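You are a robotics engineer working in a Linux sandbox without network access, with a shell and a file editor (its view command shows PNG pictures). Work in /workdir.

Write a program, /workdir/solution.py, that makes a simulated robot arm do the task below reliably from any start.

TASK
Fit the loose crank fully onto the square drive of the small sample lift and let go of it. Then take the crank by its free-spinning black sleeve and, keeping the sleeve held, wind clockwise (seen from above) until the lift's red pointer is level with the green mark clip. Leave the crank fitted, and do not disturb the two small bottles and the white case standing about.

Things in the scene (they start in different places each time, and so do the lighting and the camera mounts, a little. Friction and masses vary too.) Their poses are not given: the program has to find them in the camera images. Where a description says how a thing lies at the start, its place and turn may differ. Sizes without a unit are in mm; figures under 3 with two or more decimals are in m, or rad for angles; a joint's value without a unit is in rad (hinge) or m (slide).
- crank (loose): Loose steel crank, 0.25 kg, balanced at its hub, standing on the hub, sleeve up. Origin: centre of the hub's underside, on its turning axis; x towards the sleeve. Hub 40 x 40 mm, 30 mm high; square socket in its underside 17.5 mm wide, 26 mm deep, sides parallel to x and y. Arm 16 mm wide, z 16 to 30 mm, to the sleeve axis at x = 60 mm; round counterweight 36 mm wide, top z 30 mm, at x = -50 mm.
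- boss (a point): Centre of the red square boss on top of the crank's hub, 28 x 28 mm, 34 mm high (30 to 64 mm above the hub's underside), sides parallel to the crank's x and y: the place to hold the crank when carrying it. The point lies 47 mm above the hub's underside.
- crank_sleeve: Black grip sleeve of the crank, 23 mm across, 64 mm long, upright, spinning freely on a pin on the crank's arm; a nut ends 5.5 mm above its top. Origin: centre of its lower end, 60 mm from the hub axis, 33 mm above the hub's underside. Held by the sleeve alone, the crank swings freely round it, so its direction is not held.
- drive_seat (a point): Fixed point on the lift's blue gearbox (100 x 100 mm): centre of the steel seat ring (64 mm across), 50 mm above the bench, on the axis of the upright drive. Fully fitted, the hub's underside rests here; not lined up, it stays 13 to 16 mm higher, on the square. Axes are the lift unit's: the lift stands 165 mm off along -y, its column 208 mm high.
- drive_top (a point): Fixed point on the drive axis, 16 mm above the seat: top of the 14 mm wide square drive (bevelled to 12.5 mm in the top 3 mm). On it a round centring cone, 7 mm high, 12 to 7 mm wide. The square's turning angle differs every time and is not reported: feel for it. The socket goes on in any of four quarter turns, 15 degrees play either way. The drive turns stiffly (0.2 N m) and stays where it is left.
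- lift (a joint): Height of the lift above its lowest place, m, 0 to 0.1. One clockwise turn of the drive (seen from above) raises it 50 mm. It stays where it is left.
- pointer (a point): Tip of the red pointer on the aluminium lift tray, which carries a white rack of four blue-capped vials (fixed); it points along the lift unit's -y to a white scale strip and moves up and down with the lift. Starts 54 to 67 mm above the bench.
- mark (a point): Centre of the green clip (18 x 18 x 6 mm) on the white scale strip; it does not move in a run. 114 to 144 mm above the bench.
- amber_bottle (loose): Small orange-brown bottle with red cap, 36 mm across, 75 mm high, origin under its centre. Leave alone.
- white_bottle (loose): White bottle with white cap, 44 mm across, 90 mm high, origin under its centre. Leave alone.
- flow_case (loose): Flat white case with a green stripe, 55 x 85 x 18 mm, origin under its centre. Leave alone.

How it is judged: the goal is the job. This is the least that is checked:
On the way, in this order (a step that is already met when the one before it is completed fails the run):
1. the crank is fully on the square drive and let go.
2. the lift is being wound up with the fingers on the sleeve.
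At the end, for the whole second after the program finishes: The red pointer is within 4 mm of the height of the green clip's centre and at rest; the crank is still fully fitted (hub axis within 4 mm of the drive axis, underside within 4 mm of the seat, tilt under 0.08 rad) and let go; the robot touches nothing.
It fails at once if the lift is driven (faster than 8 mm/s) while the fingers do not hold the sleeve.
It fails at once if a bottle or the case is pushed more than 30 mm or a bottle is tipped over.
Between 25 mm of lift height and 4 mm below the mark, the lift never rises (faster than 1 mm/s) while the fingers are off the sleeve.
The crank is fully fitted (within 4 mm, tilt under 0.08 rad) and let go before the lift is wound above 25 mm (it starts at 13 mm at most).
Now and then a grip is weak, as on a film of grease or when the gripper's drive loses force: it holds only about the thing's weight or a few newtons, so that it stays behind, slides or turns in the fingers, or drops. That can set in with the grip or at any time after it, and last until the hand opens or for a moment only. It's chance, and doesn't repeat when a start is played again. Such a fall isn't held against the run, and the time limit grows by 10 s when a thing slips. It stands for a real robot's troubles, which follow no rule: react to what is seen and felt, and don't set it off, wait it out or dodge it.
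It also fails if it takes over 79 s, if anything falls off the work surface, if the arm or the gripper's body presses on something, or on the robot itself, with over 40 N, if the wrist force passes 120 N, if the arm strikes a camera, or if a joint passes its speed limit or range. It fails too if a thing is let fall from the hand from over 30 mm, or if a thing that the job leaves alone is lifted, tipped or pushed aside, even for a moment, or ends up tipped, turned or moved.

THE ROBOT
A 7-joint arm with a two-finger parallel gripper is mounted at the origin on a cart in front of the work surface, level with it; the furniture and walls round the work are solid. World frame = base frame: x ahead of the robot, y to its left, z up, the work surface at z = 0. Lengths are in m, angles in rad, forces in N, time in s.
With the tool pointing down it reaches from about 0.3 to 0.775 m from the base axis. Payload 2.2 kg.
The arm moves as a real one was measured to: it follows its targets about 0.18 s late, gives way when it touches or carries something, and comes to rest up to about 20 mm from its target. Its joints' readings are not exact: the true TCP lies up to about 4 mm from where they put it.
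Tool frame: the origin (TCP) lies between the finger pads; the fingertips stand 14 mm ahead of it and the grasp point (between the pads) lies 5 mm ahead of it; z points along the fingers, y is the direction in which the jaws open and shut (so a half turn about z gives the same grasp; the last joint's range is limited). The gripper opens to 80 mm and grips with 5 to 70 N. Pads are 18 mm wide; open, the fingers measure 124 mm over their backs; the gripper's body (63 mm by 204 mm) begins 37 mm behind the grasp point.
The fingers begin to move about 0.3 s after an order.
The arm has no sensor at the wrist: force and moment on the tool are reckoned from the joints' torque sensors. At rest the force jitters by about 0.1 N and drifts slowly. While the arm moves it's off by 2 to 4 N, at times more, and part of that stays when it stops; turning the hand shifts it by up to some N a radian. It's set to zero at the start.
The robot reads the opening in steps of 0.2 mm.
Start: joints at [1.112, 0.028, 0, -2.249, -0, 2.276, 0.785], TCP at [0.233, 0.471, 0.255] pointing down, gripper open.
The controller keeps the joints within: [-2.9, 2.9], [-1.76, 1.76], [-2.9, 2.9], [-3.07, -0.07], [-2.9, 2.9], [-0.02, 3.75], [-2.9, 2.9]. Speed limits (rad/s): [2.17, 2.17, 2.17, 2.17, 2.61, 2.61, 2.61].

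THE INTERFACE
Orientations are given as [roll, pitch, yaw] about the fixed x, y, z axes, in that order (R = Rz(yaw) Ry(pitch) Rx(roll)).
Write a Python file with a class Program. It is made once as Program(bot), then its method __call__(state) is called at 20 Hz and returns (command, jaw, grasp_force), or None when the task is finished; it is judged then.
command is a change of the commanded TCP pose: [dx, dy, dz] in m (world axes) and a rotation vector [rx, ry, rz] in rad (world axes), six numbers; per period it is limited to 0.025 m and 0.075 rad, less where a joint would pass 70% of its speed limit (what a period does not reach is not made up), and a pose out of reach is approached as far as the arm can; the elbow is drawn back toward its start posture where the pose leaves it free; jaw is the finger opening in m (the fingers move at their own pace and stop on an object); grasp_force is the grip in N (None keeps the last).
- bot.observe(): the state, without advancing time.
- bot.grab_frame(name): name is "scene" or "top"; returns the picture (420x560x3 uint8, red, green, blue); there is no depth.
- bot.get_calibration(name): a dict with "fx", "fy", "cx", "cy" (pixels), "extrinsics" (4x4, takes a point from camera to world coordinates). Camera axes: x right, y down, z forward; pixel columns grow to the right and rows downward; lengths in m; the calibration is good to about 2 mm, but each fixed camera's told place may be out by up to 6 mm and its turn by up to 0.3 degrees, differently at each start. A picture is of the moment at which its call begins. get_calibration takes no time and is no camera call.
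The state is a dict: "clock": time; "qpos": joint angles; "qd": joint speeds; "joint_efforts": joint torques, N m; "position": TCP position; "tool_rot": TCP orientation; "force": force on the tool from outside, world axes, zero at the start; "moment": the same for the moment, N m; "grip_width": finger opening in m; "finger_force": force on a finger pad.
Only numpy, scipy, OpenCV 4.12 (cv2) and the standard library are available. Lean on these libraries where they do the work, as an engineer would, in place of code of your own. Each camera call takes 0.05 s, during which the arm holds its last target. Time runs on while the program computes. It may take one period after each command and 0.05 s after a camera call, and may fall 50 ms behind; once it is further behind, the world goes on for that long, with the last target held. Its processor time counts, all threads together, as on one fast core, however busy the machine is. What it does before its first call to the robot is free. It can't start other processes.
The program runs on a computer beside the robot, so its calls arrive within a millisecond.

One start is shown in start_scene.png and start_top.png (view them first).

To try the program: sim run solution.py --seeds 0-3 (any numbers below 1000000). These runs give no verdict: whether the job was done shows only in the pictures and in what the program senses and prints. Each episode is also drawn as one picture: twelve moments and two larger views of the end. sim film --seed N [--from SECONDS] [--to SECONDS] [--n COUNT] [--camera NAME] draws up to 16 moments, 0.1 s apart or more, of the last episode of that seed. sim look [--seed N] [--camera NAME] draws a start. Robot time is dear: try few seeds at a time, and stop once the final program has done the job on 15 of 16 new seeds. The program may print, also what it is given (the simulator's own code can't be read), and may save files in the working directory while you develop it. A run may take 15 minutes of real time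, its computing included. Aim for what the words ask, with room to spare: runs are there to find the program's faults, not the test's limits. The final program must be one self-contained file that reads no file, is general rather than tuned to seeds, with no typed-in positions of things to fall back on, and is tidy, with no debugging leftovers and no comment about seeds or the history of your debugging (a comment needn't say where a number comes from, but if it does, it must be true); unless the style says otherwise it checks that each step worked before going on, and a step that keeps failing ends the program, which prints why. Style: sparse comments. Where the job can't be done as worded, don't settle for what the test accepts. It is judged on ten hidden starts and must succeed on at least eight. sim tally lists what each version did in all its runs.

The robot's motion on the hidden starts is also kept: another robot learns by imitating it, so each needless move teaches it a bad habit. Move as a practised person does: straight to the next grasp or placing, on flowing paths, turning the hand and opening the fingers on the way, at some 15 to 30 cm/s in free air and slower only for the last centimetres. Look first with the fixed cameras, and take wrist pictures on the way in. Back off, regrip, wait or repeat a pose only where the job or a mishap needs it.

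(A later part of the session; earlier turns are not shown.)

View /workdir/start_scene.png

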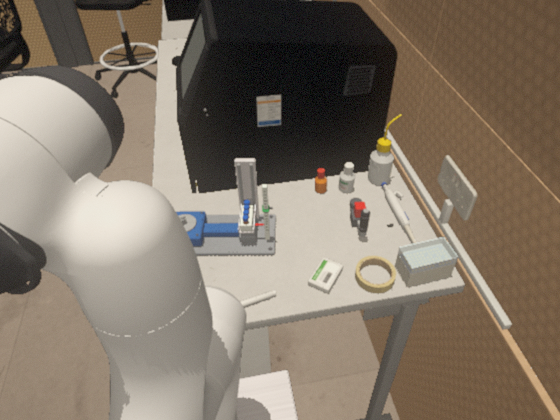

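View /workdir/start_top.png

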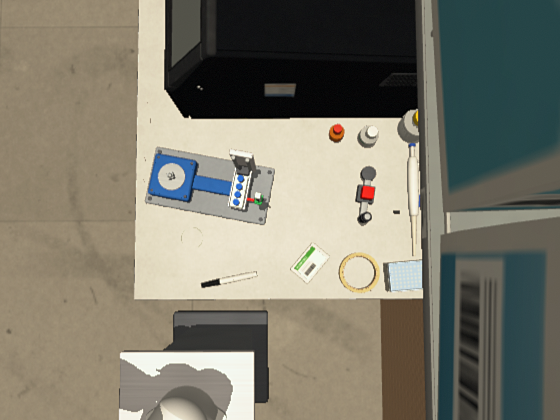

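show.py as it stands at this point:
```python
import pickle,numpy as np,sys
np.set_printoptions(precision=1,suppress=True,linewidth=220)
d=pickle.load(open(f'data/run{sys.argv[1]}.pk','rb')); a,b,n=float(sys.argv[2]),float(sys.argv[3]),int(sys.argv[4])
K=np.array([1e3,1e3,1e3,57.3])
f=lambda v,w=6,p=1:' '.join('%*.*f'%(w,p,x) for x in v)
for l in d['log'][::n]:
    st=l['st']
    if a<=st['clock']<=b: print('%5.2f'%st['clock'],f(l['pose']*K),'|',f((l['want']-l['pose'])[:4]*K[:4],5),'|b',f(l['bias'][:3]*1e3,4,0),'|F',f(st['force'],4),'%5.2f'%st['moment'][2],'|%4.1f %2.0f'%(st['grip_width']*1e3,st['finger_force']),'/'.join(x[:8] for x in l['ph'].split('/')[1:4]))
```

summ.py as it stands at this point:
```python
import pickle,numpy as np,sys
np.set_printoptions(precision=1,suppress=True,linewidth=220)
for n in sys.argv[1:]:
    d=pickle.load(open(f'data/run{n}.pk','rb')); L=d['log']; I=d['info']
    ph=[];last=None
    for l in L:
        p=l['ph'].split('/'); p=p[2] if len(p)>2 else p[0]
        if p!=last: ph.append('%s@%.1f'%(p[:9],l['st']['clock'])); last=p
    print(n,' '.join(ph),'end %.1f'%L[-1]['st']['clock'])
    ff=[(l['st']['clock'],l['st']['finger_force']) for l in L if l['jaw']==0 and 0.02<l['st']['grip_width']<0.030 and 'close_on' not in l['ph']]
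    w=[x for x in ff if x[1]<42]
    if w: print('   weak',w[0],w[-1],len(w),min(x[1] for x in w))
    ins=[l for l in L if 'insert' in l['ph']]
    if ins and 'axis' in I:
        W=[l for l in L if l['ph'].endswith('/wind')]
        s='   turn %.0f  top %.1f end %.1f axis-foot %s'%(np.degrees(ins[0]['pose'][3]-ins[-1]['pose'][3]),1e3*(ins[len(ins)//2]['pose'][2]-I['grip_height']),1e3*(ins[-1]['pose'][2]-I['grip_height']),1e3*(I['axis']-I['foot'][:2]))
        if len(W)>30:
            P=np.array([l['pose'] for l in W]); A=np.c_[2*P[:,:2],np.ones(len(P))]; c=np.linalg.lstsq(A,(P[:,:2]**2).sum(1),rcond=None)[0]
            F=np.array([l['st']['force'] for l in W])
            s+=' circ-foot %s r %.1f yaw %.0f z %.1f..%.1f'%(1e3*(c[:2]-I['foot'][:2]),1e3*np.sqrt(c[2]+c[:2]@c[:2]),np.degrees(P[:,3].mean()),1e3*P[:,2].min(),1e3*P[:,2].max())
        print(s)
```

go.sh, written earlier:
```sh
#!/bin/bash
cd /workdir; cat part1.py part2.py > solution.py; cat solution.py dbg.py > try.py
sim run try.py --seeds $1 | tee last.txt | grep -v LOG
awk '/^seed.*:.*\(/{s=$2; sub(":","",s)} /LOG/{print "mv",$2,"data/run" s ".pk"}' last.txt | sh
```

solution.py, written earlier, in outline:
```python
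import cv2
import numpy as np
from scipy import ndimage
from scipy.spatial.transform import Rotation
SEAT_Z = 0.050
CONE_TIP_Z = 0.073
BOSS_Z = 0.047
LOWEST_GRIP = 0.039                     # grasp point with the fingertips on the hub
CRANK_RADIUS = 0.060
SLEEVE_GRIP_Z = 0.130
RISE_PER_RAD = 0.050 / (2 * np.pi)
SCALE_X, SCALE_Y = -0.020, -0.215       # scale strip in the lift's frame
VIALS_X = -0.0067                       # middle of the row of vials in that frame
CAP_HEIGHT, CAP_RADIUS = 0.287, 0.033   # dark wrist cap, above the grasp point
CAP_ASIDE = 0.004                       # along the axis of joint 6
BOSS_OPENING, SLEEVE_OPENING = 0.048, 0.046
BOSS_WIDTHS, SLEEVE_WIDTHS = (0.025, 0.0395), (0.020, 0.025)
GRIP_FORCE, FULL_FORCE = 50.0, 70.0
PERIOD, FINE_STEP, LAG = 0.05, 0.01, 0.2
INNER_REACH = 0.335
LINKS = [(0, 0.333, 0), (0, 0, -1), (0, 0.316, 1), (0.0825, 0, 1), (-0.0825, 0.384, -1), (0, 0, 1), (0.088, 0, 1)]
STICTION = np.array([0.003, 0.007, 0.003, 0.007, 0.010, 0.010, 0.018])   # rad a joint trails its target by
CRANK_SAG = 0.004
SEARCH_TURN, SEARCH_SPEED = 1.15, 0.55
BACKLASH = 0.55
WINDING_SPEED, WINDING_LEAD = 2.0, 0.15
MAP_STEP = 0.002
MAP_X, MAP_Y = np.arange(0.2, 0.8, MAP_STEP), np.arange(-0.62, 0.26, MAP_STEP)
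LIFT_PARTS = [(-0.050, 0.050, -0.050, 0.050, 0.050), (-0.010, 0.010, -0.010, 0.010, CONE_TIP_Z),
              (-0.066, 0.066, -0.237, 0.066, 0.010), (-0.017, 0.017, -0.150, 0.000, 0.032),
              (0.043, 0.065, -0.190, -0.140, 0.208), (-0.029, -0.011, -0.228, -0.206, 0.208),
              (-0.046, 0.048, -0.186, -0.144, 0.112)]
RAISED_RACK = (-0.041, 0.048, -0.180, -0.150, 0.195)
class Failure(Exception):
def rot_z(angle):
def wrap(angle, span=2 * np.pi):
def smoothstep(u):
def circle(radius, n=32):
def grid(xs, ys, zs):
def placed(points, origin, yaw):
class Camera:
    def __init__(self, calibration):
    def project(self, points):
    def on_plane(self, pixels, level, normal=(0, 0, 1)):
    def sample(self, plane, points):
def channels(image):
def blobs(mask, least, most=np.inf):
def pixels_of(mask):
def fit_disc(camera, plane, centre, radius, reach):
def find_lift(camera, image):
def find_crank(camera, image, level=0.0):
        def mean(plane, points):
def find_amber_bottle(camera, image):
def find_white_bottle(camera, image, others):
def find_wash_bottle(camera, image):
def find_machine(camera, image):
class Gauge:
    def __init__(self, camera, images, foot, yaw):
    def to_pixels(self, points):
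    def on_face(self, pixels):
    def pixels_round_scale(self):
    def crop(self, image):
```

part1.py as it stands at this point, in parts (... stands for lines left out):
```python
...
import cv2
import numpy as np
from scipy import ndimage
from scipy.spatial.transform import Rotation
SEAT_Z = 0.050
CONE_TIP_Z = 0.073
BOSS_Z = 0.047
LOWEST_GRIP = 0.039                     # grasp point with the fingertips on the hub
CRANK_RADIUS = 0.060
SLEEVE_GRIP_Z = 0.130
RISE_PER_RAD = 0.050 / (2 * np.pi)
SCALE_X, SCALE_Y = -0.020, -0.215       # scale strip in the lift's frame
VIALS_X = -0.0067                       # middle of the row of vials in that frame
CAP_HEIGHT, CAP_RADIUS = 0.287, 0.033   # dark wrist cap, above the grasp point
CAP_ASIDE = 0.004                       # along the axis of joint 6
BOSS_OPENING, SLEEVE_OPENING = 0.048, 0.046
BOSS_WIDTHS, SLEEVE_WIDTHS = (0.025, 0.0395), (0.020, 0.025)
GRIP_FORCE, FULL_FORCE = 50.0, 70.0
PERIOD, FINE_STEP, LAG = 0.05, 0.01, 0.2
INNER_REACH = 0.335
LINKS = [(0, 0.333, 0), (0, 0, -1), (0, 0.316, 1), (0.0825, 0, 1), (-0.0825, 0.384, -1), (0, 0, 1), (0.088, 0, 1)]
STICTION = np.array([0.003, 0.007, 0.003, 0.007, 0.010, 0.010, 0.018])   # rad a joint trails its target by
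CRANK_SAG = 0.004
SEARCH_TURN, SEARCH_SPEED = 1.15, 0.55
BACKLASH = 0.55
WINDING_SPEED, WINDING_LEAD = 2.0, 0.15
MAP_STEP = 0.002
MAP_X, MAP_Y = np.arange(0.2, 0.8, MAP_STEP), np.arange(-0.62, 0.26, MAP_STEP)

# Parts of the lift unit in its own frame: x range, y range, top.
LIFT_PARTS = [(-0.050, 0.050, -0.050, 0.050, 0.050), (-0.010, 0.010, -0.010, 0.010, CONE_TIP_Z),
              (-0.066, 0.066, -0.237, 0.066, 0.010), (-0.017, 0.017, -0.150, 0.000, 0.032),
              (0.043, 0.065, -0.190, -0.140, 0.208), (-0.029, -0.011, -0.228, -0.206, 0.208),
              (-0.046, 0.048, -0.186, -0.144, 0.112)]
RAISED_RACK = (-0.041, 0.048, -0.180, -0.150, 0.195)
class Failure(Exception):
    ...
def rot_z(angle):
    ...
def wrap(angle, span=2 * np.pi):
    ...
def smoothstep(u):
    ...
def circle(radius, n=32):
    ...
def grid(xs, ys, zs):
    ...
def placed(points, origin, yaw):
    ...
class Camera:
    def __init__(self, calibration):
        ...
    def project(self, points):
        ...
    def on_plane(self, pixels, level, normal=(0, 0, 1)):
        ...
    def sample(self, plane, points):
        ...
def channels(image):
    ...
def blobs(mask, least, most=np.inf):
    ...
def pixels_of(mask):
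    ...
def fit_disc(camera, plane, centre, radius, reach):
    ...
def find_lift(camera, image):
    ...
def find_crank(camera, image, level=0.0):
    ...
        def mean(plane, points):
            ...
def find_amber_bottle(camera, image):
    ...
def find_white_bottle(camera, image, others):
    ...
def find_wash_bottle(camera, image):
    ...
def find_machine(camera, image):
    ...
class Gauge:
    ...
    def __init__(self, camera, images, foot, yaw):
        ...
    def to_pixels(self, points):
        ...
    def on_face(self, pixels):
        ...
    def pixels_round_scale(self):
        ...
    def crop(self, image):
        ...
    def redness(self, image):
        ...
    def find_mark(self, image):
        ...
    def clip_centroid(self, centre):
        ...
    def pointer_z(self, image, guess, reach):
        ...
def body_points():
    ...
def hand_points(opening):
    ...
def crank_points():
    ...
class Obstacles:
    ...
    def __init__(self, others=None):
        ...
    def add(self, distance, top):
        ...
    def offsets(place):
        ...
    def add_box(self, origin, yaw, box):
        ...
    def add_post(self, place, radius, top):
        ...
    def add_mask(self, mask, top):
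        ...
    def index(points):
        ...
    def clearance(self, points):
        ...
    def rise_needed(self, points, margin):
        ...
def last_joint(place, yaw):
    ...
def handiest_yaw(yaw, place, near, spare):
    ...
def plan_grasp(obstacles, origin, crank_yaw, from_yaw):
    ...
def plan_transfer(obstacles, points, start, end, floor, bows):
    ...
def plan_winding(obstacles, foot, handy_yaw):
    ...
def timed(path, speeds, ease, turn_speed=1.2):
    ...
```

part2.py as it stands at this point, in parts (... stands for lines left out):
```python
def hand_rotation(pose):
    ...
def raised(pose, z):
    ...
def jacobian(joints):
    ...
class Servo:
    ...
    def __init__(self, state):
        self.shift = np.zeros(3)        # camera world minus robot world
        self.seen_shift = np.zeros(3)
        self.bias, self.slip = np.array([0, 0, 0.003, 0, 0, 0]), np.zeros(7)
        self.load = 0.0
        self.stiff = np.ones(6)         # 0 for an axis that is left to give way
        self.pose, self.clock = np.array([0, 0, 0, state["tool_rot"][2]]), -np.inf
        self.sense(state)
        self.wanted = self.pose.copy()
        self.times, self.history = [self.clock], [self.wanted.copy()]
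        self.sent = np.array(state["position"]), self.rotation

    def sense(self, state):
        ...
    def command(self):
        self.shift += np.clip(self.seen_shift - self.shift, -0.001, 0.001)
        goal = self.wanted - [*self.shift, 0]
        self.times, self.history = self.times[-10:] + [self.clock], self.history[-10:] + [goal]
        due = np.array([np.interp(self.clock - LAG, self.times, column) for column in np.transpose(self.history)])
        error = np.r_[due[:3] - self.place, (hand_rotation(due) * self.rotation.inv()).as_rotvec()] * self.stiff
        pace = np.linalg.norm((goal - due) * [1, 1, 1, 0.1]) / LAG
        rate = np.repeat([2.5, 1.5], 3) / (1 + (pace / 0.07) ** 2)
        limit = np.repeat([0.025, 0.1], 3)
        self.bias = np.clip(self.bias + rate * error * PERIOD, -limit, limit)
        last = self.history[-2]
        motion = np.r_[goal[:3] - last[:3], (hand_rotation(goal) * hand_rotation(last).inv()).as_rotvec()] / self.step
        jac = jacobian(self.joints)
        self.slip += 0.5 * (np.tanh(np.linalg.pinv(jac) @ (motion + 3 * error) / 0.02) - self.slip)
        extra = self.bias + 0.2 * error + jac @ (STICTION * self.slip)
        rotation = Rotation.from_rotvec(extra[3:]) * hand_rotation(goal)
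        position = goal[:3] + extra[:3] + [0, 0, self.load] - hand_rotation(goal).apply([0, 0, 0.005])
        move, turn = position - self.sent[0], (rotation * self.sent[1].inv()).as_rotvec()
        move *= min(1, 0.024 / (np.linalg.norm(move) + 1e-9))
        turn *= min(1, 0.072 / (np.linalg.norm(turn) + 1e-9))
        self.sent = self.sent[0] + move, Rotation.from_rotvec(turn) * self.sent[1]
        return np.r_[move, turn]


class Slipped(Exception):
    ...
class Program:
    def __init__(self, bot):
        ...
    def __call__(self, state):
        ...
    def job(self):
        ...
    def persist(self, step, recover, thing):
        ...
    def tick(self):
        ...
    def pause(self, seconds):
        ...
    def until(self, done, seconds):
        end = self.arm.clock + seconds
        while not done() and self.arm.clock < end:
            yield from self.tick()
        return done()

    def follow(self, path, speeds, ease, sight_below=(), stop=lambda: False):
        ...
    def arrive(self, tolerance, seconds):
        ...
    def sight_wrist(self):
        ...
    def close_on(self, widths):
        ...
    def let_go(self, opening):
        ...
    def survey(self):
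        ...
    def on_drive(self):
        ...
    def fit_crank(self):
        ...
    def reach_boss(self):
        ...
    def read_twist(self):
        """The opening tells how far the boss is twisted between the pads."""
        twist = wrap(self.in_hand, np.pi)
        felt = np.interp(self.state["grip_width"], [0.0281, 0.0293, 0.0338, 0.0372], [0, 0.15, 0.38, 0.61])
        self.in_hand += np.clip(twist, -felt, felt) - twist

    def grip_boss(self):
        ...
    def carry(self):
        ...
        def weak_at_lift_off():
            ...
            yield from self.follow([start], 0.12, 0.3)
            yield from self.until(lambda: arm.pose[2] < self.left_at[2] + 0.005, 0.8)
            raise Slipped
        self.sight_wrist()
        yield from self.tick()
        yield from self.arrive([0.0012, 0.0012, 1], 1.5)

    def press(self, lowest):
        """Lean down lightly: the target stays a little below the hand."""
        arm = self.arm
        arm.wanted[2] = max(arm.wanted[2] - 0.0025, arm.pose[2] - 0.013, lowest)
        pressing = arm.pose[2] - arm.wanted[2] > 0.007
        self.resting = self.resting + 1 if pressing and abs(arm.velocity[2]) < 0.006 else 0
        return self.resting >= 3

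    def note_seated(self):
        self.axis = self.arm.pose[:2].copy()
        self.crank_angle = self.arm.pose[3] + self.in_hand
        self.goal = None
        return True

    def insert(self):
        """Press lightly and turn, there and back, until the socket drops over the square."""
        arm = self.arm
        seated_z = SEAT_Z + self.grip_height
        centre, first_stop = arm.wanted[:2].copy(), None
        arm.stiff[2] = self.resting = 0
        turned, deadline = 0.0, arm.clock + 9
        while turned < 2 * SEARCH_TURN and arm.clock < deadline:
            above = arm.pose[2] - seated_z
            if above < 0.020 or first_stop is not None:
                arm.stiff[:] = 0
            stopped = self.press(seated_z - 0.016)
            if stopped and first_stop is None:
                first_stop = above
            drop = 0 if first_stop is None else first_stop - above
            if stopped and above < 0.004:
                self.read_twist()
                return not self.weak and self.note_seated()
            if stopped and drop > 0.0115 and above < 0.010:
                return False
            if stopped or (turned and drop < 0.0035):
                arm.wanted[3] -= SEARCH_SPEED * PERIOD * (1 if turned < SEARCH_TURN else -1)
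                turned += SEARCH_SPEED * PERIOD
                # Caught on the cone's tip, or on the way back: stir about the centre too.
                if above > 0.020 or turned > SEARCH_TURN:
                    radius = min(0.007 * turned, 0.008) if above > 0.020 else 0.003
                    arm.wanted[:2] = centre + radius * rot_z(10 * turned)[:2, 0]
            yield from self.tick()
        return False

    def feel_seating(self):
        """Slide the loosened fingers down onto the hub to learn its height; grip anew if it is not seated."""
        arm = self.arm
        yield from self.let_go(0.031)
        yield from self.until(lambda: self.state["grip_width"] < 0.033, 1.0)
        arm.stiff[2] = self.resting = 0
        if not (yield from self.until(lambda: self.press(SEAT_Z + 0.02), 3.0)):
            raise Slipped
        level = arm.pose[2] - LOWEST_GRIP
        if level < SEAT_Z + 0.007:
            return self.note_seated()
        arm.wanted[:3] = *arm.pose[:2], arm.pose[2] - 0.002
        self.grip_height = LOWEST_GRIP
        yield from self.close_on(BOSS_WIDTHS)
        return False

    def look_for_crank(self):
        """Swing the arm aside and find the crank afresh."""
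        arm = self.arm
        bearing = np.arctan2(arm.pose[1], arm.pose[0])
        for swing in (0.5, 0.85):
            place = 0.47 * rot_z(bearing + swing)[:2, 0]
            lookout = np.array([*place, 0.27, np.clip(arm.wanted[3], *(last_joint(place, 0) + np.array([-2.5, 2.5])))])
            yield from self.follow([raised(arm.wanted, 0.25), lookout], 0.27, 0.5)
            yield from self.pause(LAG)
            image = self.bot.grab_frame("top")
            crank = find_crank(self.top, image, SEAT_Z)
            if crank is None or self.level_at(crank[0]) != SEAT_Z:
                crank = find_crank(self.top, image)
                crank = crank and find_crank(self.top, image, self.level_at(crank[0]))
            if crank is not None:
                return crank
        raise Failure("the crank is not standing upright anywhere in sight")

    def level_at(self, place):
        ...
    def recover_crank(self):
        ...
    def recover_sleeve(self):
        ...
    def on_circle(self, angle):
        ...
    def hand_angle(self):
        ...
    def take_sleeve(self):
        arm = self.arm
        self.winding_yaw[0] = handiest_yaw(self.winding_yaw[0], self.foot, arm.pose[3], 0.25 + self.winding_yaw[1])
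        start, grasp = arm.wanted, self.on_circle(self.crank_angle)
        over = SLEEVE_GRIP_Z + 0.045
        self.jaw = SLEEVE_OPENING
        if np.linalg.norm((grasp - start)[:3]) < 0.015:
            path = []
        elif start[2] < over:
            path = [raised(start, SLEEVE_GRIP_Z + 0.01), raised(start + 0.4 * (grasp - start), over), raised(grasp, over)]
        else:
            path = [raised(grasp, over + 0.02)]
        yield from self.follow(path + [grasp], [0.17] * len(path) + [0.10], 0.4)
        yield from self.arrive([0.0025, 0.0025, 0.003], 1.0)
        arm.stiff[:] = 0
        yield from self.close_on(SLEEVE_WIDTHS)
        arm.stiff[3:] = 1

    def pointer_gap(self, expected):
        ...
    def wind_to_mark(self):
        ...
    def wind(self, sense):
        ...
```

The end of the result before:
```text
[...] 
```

```bash
cd /workdir; python3 - <<'E'
import pickle,numpy as np
from solution import *
for n in (32,14,11):
    d=pickle.load(open(f'data/run{n}.pk','rb')); L=d['log']; ct=Camera(d['top'])
    c=find_crank(ct,d['pics'][0][2]); g=[l for l in L if 'carry' in l['ph']]; i=[l for l in L if 'insert' in l['ph']]
    print(n,'crank',np.degrees(c[1]),'hand',np.degrees(g[0]['pose'][3]),'w',g[0]['st']['grip_width'],i[0]['st']['grip_width'],i[-1]['st']['grip_width'],'in_hand',np.degrees(d['info']['in_hand']),'yaw at release',np.degrees(i[-1]['pose'][3]))
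E
python3 show.py 32 9.4 16.5 3; python3 show.py 14 12.2 15.8 3
```

```text
32 crank -18.139422875543012 hand -53.12930139420314 w 0.036546999999999996 0.036546999999999996 0.036546999999999996 in_hand 32.41946870148907 yaw at release -36.142630687604644
14 crank 30.56198971057679 hand 60.78752770854404 w 0.036093 0.036093 0.036093 in_hand -29.999999999999993 yaw at release 90.49460173211318
11 crank 46.318329076674374 hand 61.30059889896512 w 0.032234 0.032234 0.031779999999999996 in_hand -14.999999999999982 yaw at release 61.381153211494635
 9.40  474.1   34.8  121.6  -36.9 |   0.3   1.9   2.0   0.4 |b    6   -1    0 |F -2.5  2.4 -1.1 -0.09 |36.5 50 fit_cran/carry/arrive
 9.55  474.8   36.4  121.9  -36.7 |  -0.4   0.3  -3.3   0.1 |b    6   -1    0 |F -2.8  1.9 -2.2 -0.20 |36.5 50 fit_cran/insert
 9.70  474.9   37.9  121.6  -36.5 |  -0.6  -1.2 -10.5  -0.1 |b    6   -1    0 |F -3.4  1.5 -1.8 -0.31 |36.5 50 fit_cran/insert
 9.85  474.8   37.2  116.7  -36.5 |  -0.5  -0.4 -13.0  -0.0 |b    6   -1    0 |F -2.6  1.8 -1.0 -0.17 |36.5 50 fit_cran/insert
10.00  474.6   36.0  108.2  -36.5 |  -0.2   0.7 -11.9   0.0 |b    6   -1    0 |F -3.1  5.1  0.5 -0.06 |36.5 50 fit_cran/insert
10.15  474.3   36.8  101.6  -36.4 |   0.1  -0.1 -12.8  -0.2 |b    6   -1    0 |F -4.1  3.6  1.4  0.02 |36.5 50 fit_cran/insert
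10.30  474.5   36.7   97.6  -36.3 |  -0.1   0.0 -13.0  -0.3 |b    6   -1    0 |F -5.3  3.9  4.5  0.08 |36.5 50 fit_cran/insert
10.45  474.4   36.9   94.8  -36.2 |   0.0  -0.2 -13.0  -0.3 |b    6   -1    0 |F -9.3  4.1 10.9  0.14 |36.5 50 fit_cran/insert
10.60  474.2   37.1   94.6  -36.1 |   0.0   0.0   0.0   0.0 |b    6   -1    0 |F -8.8  3.3 11.4  0.12 |36.5 50 until
10.75  474.2   37.1   94.7  -36.1 |  -0.0  -0.0  -0.1  -0.0 |b    6   -1    0 |F -7.7  2.9  7.7  0.12 |36.5 50 until
10.90  474.2   37.1   94.7  -36.1 |  -0.0  -0.0  -0.1  -0.0 |b    6   -1    0 |F -7.5  2.9  7.5  0.12 |36.5 50 until
11.05  474.3   36.8   94.7  -36.1 |  -0.1   0.3   0.3  -0.0 |b    6   -1    0 |F -1.6  3.3  0.6  0.02 |46.1  0 wind_to_/take_sle/follow
11.20  474.4   36.7   94.7  -36.1 |  -0.2   0.4  10.3  -0.0 |b    5   -1    0 |F -2.0  3.1  0.6 -0.01 |47.9  0 wind_to_/take_sle/follow
11.35  474.6   37.0   95.2  -36.1 |   0.2   0.0  33.2  -0.4 |b    5   -1    0 |F -2.6  3.0 -0.1 -0.06 |46.8  0 wind_to_/take_sle/follow
11.50  476.0   36.6  104.6  -36.1 |   6.5  -0.0  46.9  -4.0 |b    5   -1    1 |F -2.6  3.6 -2.6  0.01 |46.1  0 wind_to_/take_sle/follow
11.65  483.7   35.1  131.1  -38.2 |  13.9   0.5  38.4  -9.2 |b    5   -1    2 |F -3.3  3.2 -2.0 -0.14 |46.1  0 wind_to_/take_sle/follow
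11.80  495.7   33.9  162.1  -43.9 |  21.3   0.4  12.7 -12.9 |b    5   -1    2 |F -2.4  1.6 -0.3 -0.19 |46.1  0 wind_to_/take_sle/follow
11.95  507.5   33.5  178.5  -51.9 |  24.2  -0.1  -8.3 -11.9 |b    5   -1    2 |F -3.1  2.5 -1.4 -0.28 |46.1  0 wind_to_/take_sle/follow
12.10  520.9   32.7  179.9  -60.0 |  13.2   0.5 -23.1  -5.0 |b    6   -1    1 |F -4.2  3.4  1.5 -0.52 |46.1  0 wind_to_/take_sle/follow
12.25  531.4   32.1  169.1  -64.2 |   2.6   1.2 -27.2  -0.8 |b    6   -1    0 |F -3.1  1.7  2.0 -0.46 |46.1  0 wind_to_/take_sle/follow
12.40  535.4   31.7  151.0  -65.3 |  -1.3   1.5 -19.4   0.3 |b    6   -0   -0 |F -2.2  3.9  0.9 -0.35 |46.1  0 wind_to_/take_sle/follow
12.55  534.2   32.4  132.4  -65.2 |  -0.1   0.8  -2.4   0.2 |b    6   -0   -0 |F -1.3  4.3 -1.1 -0.15 |46.1  0 wind_to_/take_sle/follow
12.70  533.4   33.7  123.2  -65.1 |   0.6  -0.5   6.8   0.1 |b    6   -0    2 |F -1.5  3.7 -0.3 -0.19 |46.1  0 wind_to_/take_sle/arrive
12.85  535.0   34.0  124.8  -65.1 |  -1.0  -0.8   5.2   0.1 |b    6   -0    4 |F -0.9  4.4 -0.7 -0.11 |46.1  0 wind_to_/take_sle/arrive
13.00  536.4   33.9  127.6  -65.1 |  -2.4  -0.7   2.4   0.1 |b    6   -1    5 |F -1.0  4.6 -2.3 -0.10 |46.1  0 wind_to_/take_sle/close_on
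13.15  537.0   33.6  129.0  -65.1 |  -2.9  -0.4   1.0   0.1 |b    6   -1    5 |F -0.6  4.5 -1.8 -0.08 |46.1  0 wind_to_/take_sle/close_on
13.30  537.0   33.1  129.0  -65.1 |  -2.9   0.1   1.0   0.1 |b    6   -1    5 |F -0.6  4.9 -1.8 -0.07 |46.1  0 wind_to_/take_sle/close_on
13.45  537.0   33.0  129.0  -65.2 |  -2.9   0.2   1.0   0.1 |b    6   -1    5 |F -0.5  5.1 -1.8 -0.07 |35.2  0 wind_to_/take_sle/close_on
13.60  537.9   33.3  129.7  -65.1 |  -3.9  -0.0   0.3   0.1 |b    6   -1    5 |F -0.6  5.2 -2.9 -0.16 |21.6 50 wind_to_/take_sle/close_on
13.75  538.1   33.3  129.8  -65.1 |  -4.3  -2.8  -1.8   0.1 |b    6   -1    5 |F -1.3  5.0 -3.8 -0.13 |21.3 50 wind_to_/wind
13.90  538.1   32.3  129.8  -65.2 |  -5.4  -8.5  -1.8   0.2 |b    6   -1    5 |F -1.3  5.5 -3.6 -0.11 |21.3 50 wind_to_/wind
14.05  538.1   28.6  129.7  -65.4 |  -8.8 -15.0  -1.7   0.4 |b    6   -1    5 |F -0.1  6.8 -3.0 -0.08 |21.3 50 wind_to_/wind
14.20  538.2   24.2  129.7  -65.4 | -16.3 -23.3  -1.7   0.4 |b    6   -1    5 |F  0.1  9.8 -2.4 -0.19 |21.3 50 wind_to_/wind
14.35  537.7   17.2  129.4  -65.3 | -28.5 -28.8  -1.4   0.3 |b    6   -1    5 |F  1.5  8.9 -1.0 -0.17 |21.3 50 wind_to_/wind
14.50  533.5    3.7  129.5  -65.2 | -40.3 -23.5  -1.5   0.2 |b    6   -1    5 |F  2.4  8.6 -0.7 -0.24 |21.3 50 wind_to_/wind
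14.65  523.6  -11.0  129.9  -65.3 | -48.0 -11.9  -1.9   0.3 |b    6   -1    5 |F  4.5  7.1 -0.5 -0.13 |21.3 50 wind_to_/wind
14.80  510.0  -21.3  130.9  -65.4 | -52.2   0.7  -2.9   0.4 |b    6   -1    5 |F  8.0  2.8 -1.0  0.09 |21.3 50 wind_to_/wind
15.00  491.7  -26.7  133.0  -65.7 | -55.1  17.0  -5.0   0.7 |b    6   -1    5 |F  8.7 -2.2 -0.5  0.02 |21.3 50 wind_to_/wind
15.15  476.0  -26.5  134.7  -65.8 | -51.5  30.0  -6.7   0.8 |b    6   -1    5 |F  7.2 -7.9  2.3 -0.03 |21.3 50 wind_to_/wind
15.30  455.3  -22.5  134.3  -65.6 | -38.5  42.2  -6.3   0.6 |b    6   -1    5 |F  1.1 -7.8  4.2 -0.09 |21.3 50 wind_to_/wind
15.45  435.8   -9.5  133.2  -65.3 | -21.6  47.0  -5.2   0.3 |b    6   -1    5 |F -4.1 -7.9  4.7 -0.05 |21.3 50 wind_to_/wind
15.65  420.3   18.8  131.5  -65.0 |  -1.3  41.9  -3.5  -0.0 |b    6   -1    5 |F -5.5 -2.8  1.6 -0.19 |21.3 50 wind_to_/wind
15.80  419.9   42.1  130.9  -65.1 |   8.6  33.9  -2.9   0.1 |b    6   -1    5 |F  2.1 -3.0 -7.3 -0.16 |21.3 50 wind_to_/wind
15.95  424.8   59.2  129.5  -65.1 |  17.3  28.6  -1.5   0.1 |b    6   -1    5 |F  1.0 -3.0 -2.8 -0.07 |21.3 50 wind_to_/wind
16.10  433.0   70.8  129.1  -65.0 |  25.4  24.2  -1.1  -0.0 |b    6   -1    5 |F -1.7 -4.3 -2.1 -0.19 |21.3 50 wind_to_/wind
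16.30  446.8   81.5  129.2  -64.8 |  35.5  15.1  -1.2  -0.2 |b    6   -1    5 |F -4.0 -0.6  0.3 -0.12 |21.3 50 wind_to_/wind
16.45  461.2   86.3  130.1  -64.7 |  38.3   5.2  -2.1  -0.3 |b    6   -1    5 |F -5.2  1.9  0.4 -0.09 |21.3 50 wind_to_/wind
12.25  539.5   41.7   94.3   90.5 |  -0.2  -0.0  -0.2  -0.0 |b    8   -2    2 |F  0.4  0.3 -0.4 -0.00 |42.2  0 wind_to_/take_sle/follow
12.40  540.6   41.8   95.0   90.5 |  -1.3  -0.1   4.1  -0.0 |b    8   -2    1 |F  0.1 -0.2 -0.6  0.01 |47.7  0 wind_to_/take_sle/follow
12.55  541.7   41.8   95.8   90.5 |  -2.4  -0.1  23.7   0.1 |b    8   -2    1 |F  0.4  0.3 -1.4 -0.01 |47.9  0 wind_to_/take_sle/follow
12.70  542.5   41.9  100.7   90.5 |  -1.0   3.7  43.0   3.0 |b    7   -2    2 |F  0.7  0.4 -2.9 -0.01 |46.1  0 wind_to_/take_sle/follow
12.85  544.7   42.6  120.4   92.0 |   3.1  14.2  43.9   9.9 |b    7   -2    2 |F -2.0  0.5 -2.6 -0.16 |46.1  1 wind_to_/take_sle/follow
13.00  552.5   50.0  151.9   97.8 |   2.7  19.9  22.4  14.0 |b    7   -2    3 |F -0.8 -0.1 -1.5 -0.09 |46.1  0 wind_to_/take_sle/follow
13.15  558.6   63.8  176.4  106.7 |   4.3  19.5  -1.6  15.3 |b    7   -2    3 |F -0.0  0.3 -0.2 -0.04 |46.1  0 wind_to_/take_sle/follow
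13.30  560.4   77.7  180.9  116.8 |   7.7  14.7 -10.9  12.2 |b    6   -1    2 |F -0.4  0.3  0.4 -0.01 |46.1  0 wind_to_/take_sle/follow
13.45  563.6   89.3  175.7  125.5 |   5.2   4.6 -19.3   4.6 |b    7   -1    2 |F -1.0  0.2  0.0 -0.02 |46.1  0 wind_to_/take_sle/follow
13.60  567.9   94.4  166.1  129.5 |   1.0  -0.5 -24.5   0.5 |b    7   -1    1 |F -1.2 -0.3  0.7 -0.08 |46.1  0 wind_to_/take_sle/follow
13.75  568.7   94.9  149.8  130.3 |   0.2  -1.0 -18.3  -0.3 |b    7   -1    1 |F  0.7 -0.1  0.9  0.06 |46.1  0 wind_to_/take_sle/follow
13.90  568.1   94.3  132.0  130.2 |   0.7  -0.5  -2.0  -0.2 |b    7   -2    1 |F -0.4  1.1 -0.3 -0.10 |46.1  0 wind_to_/take_sle/follow
14.05  568.5   92.8  123.3  130.1 |   0.3   1.1   6.7  -0.0 |b    7   -1    3 |F  0.7  0.9 -0.5  0.02 |46.1  0 wind_to_/take_sle/arrive
14.20  571.1   92.9  125.8  130.0 |  -2.3   0.9   4.2  -0.0 |b    7   -1    5 |F  0.1  1.2 -1.4 -0.09 |46.1  0 wind_to_/take_sle/arrive
14.35  572.4   94.4  128.9  130.2 |  -3.6  -0.6   1.1  -0.2 |b    6   -1    6 |F  1.0  1.2 -2.2  0.03 |46.1  0 wind_to_/take_sle/arrive
14.50  572.7   95.1  129.9  130.3 |  -3.9  -1.3   0.1  -0.3 |b    4   -1    6 |F  1.1  1.2 -2.8  0.04 |46.1  0 wind_to_/take_sle/arrive
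14.65  572.8   94.2  129.8  130.2 |  -4.0  -0.3   0.2  -0.2 |b    3   -2    6 |F  1.3  1.3 -2.3  0.04 |46.1  0 wind_to_/take_sle/arrive
14.80  572.9   93.3  129.8  130.1 |  -4.1   0.6   0.2  -0.1 |b    1   -2    6 |F  1.2  1.3 -2.3  0.02 |46.1  0 wind_to_/take_sle/arrive
14.95  572.7   93.7  129.7  130.2 |  -3.9   0.2   0.3  -0.2 |b   -0   -1    6 |F  1.2  1.1 -1.8  0.05 |46.1  0 wind_to_/take_sle/arrive
15.10  572.0   94.4  129.2  130.3 |  -3.2  -0.5   0.8  -0.3 |b   -0   -1    6 |F  1.4  0.2 -1.4  0.13 |46.1  0 wind_to_/take_sle/close_on
15.25  571.9   94.4  129.2  130.3 |  -3.1  -0.5   0.8  -0.3 |b   -0   -1    6 |F  1.8  0.2 -1.2  0.14 |46.1  0 wind_to_/take_sle/close_on
15.40  572.0   94.2  129.1  130.3 |  -3.1  -0.3   0.9  -0.3 |b   -0   -1    6 |F  1.7  0.2 -1.2  0.14 |39.7  0 wind_to_/take_sle/close_on
15.55  572.0   94.0  129.1  130.3 |  -3.2  -0.1   0.9  -0.3 |b   -0   -1    6 |F  1.4 -0.2 -0.7  0.14 |25.4  1 wind_to_/take_sle/close_on
15.70  572.0   93.4  129.1  130.3 |  -2.0  -0.2  -1.1  -0.3 |b   -0   -1    6 |F  1.6  0.1 -1.2  0.11 |22.0 50 wind_to_/wind
```

```bash
cd /workdir; cat > reg.py <<'E'
import pickle,numpy as np,sys
np.set_printoptions(precision=4,suppress=True,linewidth=200)
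A=[[],[],[],[]];B=[[],[],[],[]]
for n in sys.argv[1:]:
    L=pickle.load(open(f'data/run{n}.pk','rb'))['log']
    t=np.array([l['st']['clock'] for l in L]); W=np.array([l['want'] for l in L]); P=np.array([l['pose'] for l in L]); bias=np.array([l['bias'] for l in L])
    ok=np.array(['follow' in l['ph'] for l in L])&(t>1)
    for k in range(4):
        f=lambda d:np.interp(t-d,t,W[:,k])
        v=(f(.15)-f(.25))/.1; a=(f(.1)-2*f(.2)+f(.3))/.01; a2=(f(.2)-2*f(.3)+f(.4))/.01
        A[k].append(np.c_[v,a,a2,np.tanh(v/.01),0*t+1][ok]); B[k].append((P[:,k]-f(.2))[ok])
for k in range(4):
    a=np.vstack(A[k]);b=np.concatenate(B[k]); x=np.linalg.lstsq(a,b,rcond=None)[0]; print(k,x,b.std(),(a@x-b).std())
E
python3 reg.py 32 14 16 11 35 25 23
```

```text
0 [-0.048   0.0146 -0.0029 -0.0025  0.0019] 0.007268073056582647 0.005005493073669665
1 [-0.0171  0.0056 -0.0073 -0.0016 -0.0001] 0.004469620683782174 0.0024555591930671143
2 [-0.0345  0.0042 -0.01   -0.001   0.0003] 0.005748659680386261 0.002862138663219045
3 [-0.0287  0.0026  0.0012  0.001  -0.0004] 0.011730505269842628 0.0037623584811804904
```

```bash
cd /workdir; python3 - <<'E'
s=open('part1.py').read()
s=s.replace("0.05, 0.01, 0.2\n","0.05, 0.01, 0.22\n")
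open('part1.py','w').write(s)
s=open('part2.py').read()
s=s.replace("        self.load = 0.0\n","        self.motion, self.spurt, self.load = np.zeros(6), np.zeros(6), 0.0\n")
s=s.replace("        jac = jacobian(self.joints)\n","        self.spurt += 0.5 * (((motion - self.motion) / self.step).clip(-1.5, 1.5) - self.spurt)\n        self.motion = motion\n        jac = jacobian(self.joints)\n")
s=s.replace("extra = self.bias + 0.2 * error + jac","extra = self.bias + 0.2 * error + 0.005 * self.spurt + jac")
s=s.replace("[0.0281, 0.0293, 0.0338, 0.0372], [0, 0.15, 0.38, 0.61]","[0.0281, 0.0293, 0.0320, 0.0338, 0.0362], [0, 0.15, 0.27, 0.40, 0.61]")
a=s.index("    def press(self"); b=s.index("    def note_seated")
s=s[:a]+'''    def press(self):
        """Lean down lightly, the target staying a little below the hand. True while the hand is stopped."""
        arm = self.arm
        arm.wanted[2] = max(arm.wanted[2] - 0.002, arm.pose[2] - PRESS_LEAD)
        pressing = arm.pose[2] - arm.wanted[2] > 0.9 * PRESS_LEAD
        self.resting = self.resting + 1 if pressing and abs(arm.velocity[2]) < 0.005 else 0
        return self.resting >= 2

'''+s[b:]
a=s.index("    def insert(self"); b=s.index("    def look_for_crank")
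s=s[:a]+'''    def insert(self):
        """Press lightly and turn, there and back, until the socket drops over the square."""
        arm = self.arm
        centre, first_stop = arm.wanted[:2].copy(), None
        arm.stiff[2] = self.resting = 0
        turned, deadline = 0.0, arm.clock + 9
        while arm.clock < deadline:
            above = arm.pose[2] - SEAT_Z - self.grip_height
            if above < 0.012 or first_stop is not None:
                arm.stiff[:] = 0
            stopped = self.press()
            if stopped and first_stop is None:
                first_stop = above
            drop = 0 if first_stop is None else first_stop - above
            if stopped and (above < 0.010 or turned > 2 * SEARCH_TURN):
                self.read_twist()
                return above < 0.0025 and not self.weak and self.note_seated()
            if (stopped or (turned and drop < 0.003)) and turned <= 2 * SEARCH_TURN:
                arm.wanted[3] -= SEARCH_SPEED * PERIOD * (1 if turned < SEARCH_TURN else -1)
                turned += SEARCH_SPEED * PERIOD
                # Stirring centres the socket; a wider stir is for when it sits on the cone's tip.
                radius = min(0.012 * turned, 0.008 if above > 0.020 else 0.003)
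                arm.wanted[:2] = centre + radius * rot_z(12 * turned)[:2, 0]
            elif drop > 0.003:
                arm.wanted[:2] += 0.2 * (arm.pose[:2] - arm.wanted[:2])
            yield from self.tick()
        return False

    def feel_seating(self):
        """Slide the loosened fingers down onto the hub to learn its height; grip anew if it is not seated."""
        arm = self.arm
        yield from self.let_go(0.031 + 0.016 * abs(wrap(self.in_hand, np.pi)))
        yield from self.until(lambda: self.state["grip_width"] < self.jaw + 0.002, 1.0)
        arm.stiff[2] = self.resting = 0
        if not (yield from self.until(lambda: self.press() and self.resting >= 5, 4.0)):
            raise Slipped
        if arm.pose[2] - LOWEST_GRIP < SEAT_Z + 0.007:
            return self.note_seated()
        arm.wanted[:3] = *self.foot[:2], arm.pose[2] + 0.002
        self.grip_height, self.left_at = LOWEST_GRIP, None
        yield from self.close_on(BOSS_WIDTHS)
        return False

'''+s[b:]
s=s.replace("""        while not done() and self.arm.clock < end:
            yield from self.tick()
        return done()""","""        while not done():
            if self.arm.clock >= end:
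                return False
            yield from self.tick()
        return True""")
s=s.replace("""        yield from self.follow(path + [grasp], [0.17] * len(path) + [0.10], 0.4)
        yield from self.arrive([0.0025, 0.0025, 0.003], 1.0)""","""        near = [raised(grasp, SLEEVE_GRIP_Z + 0.012)] if path else []
        yield from self.follow(path + near + [grasp], [0.17] * len(path) + [0.11] * len(near) + [0.055], 0.45)
        yield from self.arrive([0.0025, 0.0025, 0.004], 0.8)""")
open('part2.py','w').write(s)
E
sed -i 's/^BACKLASH = 0.55/PRESS_LEAD = 0.016\nBACKLASH = 0.55/' part1.py
./go.sh 3,25,32,5,6,7,8,9 | grep -v drawn; python3 summ.py 3 25 32 5 6 7 8 9; python3 reg.py 3 25 32 5 6 7 8 9
```

```text
seed 3: ran (26.1 s)
  peaks (forces smoothed over 0.04 s; joint_speed as a share of its limit): {'wrist_N': 13.4, 'joint_speed': 0.37}
  printed:
    gap -0.2 [-15.13 -15.19 -15.2  -15.25 -15.25 -15.25 -15.26 -15.11]
seed 25: ran (24.55 s)
  peaks (forces smoothed over 0.04 s; joint_speed as a share of its limit): {'wrist_N': 19.21, 'joint_speed': 0.51}
  printed:
    gap -1.0 [-10.37 -10.16 -10.22 -10.44 -10.37]
seed 32: ran (25.95 s)
  peaks (forces smoothed over 0.04 s; joint_speed as a share of its limit): {'wrist_N': 22.16, 'joint_speed': 0.31}
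  printed:
    gap -1.0 [-11.59 -11.52 -11.44 -11.57 -11.54 -11.59 -11.46 -11.45]
seed 5: ran (22.6 s)
  peaks (forces smoothed over 0.04 s; joint_speed as a share of its limit): {'wrist_N': 15.68, 'joint_speed': 0.48}
  printed:
    gap 0.7 [-12.32 -12.31 -12.34 -12.47 -12.47 -12.39 -12.38]
seed 6: ran (25.43 s, 0.08 s of it while the program computed)
  peaks (forces smoothed over 0.04 s; joint_speed as a share of its limit): {'wrist_N': 14.24, 'joint_speed': 0.44}
  printed:
    gap 1.9 [-10.89 -11.91 -11.98 -12.08 -12.24 -13.05 -13.57 -13.57 -13.66 -13.67]
seed 7: ran (23.2 s)
  peaks (forces smoothed over 0.04 s; joint_speed as a share of its limit): {'wrist_N': 21.49, 'joint_speed': 0.5}
  printed:
    gap -1.0 [-11.1  -10.98 -10.92 -11.15 -11.18 -11.08 -10.96]
seed 8: ran (23.35 s)
  peaks (forces smoothed over 0.04 s; joint_speed as a share of its limit): {'wrist_N': 11.95, 'joint_speed': 0.4}
  printed:
    gap 0.7 [-7.48 -7.49 -7.7  -7.68 -7.66 -7.59]
seed 9: ran (20.48 s, 0.08 s of it while the program computed)
  peaks (forces smoothed over 0.04 s; joint_speed as a share of its limit): {'wrist_N': 13.19, 'joint_speed': 0.45}
  printed:
    gap -0.1 [-5.15 -5.16 -5.23 -5.15 -5.14 -5.13]
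8 run
3 @0.0 reach_bos@0.2 grip_boss@4.5 carry@5.2 insert@9.6 let_go@13.7 take_slee@14.2 wind@16.6 let_go@23.1 follow@23.7 pause@24.4 @24.7 end 24.7
   turn 46  top 65.9 end 50.1 axis-foot [0.4 2.9] circ-foot [0.5 1.6] r 59.5 yaw -40 z 131.3..133.7
25 @0.0 reach_bos@0.2 grip_boss@4.9 carry@5.5 insert@9.6 feel_seat@11.9 let_go@13.2 take_slee@13.7 wind@16.3 let_go@21.6 follow@22.1 pause@22.9 @23.1 end 23.1
   weak (7.85, 30.614655017852783) (7.85, 30.614655017852783) 1 30.614655017852783
   turn 41  top 69.6 end 54.8 axis-foot [3.2 2.7] circ-foot [-1.2  4.8] r 59.0 yaw 121 z 129.0..131.8
32 @0.0 reach_bos@0.2 grip_boss@4.8 carry@5.3 insert@9.3 let_go@13.8 take_slee@14.3 wind@16.8 let_go@22.9 follow@23.6 pause@24.3 @24.6 end 24.6
   turn 31  top 61.2 end 47.1 axis-foot [1.1 1.8] circ-foot [-0.4  2.7] r 59.7 yaw -65 z 127.6..130.6
5 @0.0 reach_bos@0.2 grip_boss@4.5 carry@5.1 insert@9.7 let_go@10.9 take_slee@11.4 wind@14.1 let_go@19.6 follow@20.2 pause@20.9 @21.2 end 21.2
   turn -0  top 68.3 end 50.2 axis-foot [-1.   0.1] circ-foot [-1.4  1.6] r 59.8 yaw -60 z 131.6..133.3
6 @0.0 reach_bos@0.3 grip_boss@5.1 carry@5.7 insert@9.9 feel_seat@11.2 let_go@12.3 take_slee@12.7 wind@15.1 let_go@22.4 follow@23.0 pause@23.8 @24.0 end 24.0
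   turn 7  top 62.6 end 58.1 axis-foot [1.2 0.7] circ-foot [-0.2  2.1] r 59.4 yaw 70 z 126.3..131.7
7 @0.0 reach_bos@0.2 grip_boss@4.8 carry@5.4 insert@8.7 feel_seat@10.5 let_go@11.7 take_slee@12.2 wind@14.8 let_go@20.2 follow@20.8 pause@21.6 @21.8 end 21.8
   weak (7.9, 22.241216897964478) (7.9, 22.241216897964478) 1 22.241216897964478
   turn 27  top 69.0 end 55.2 axis-foot [2.3 0.7] circ-foot [-0.4  3.7] r 59.5 yaw 85 z 129.5..131.5
8 @0.0 reach_bos@0.2 grip_boss@4.7 carry@5.3 insert@9.9 feel_seat@11.2 let_go@12.6 take_slee@13.1 wind@15.6 let_go@20.4 follow@20.9 pause@21.7 @21.9 end 21.9
   turn -0  top 66.8 end 57.5 axis-foot [-2.3  0.4] circ-foot [ 1.4 -1.7] r 59.4 yaw -46 z 129.5..132.2
9 @0.0 reach_bos@0.3 grip_boss@4.8 carry@5.4 insert@8.9 let_go@10.0 take_slee@10.5 wind@12.9 let_go@17.5 follow@18.1 pause@18.8 @19.1 end 19.1
   turn -0  top 62.5 end 49.9 axis-foot [ 1.1 -0.3] circ-foot [ 1.6 -1.9] r 59.4 yaw 125 z 129.1..131.3
0 [-0.0495  0.015   0.001  -0.0023  0.0017] 0.007068720234042731 0.004636073818019518
1 [-0.0262  0.0029 -0.0013 -0.0017  0.0001] 0.005848958323368298 0.00253234334684229
2 [-0.0482  0.0026 -0.002  -0.001   0.0003] 0.005610418168686084 0.0027934917863485635
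3 [-0.0314  0.0034  0.0038  0.0009 -0.0007] 0.012549252503314755 0.004376458119439833
```

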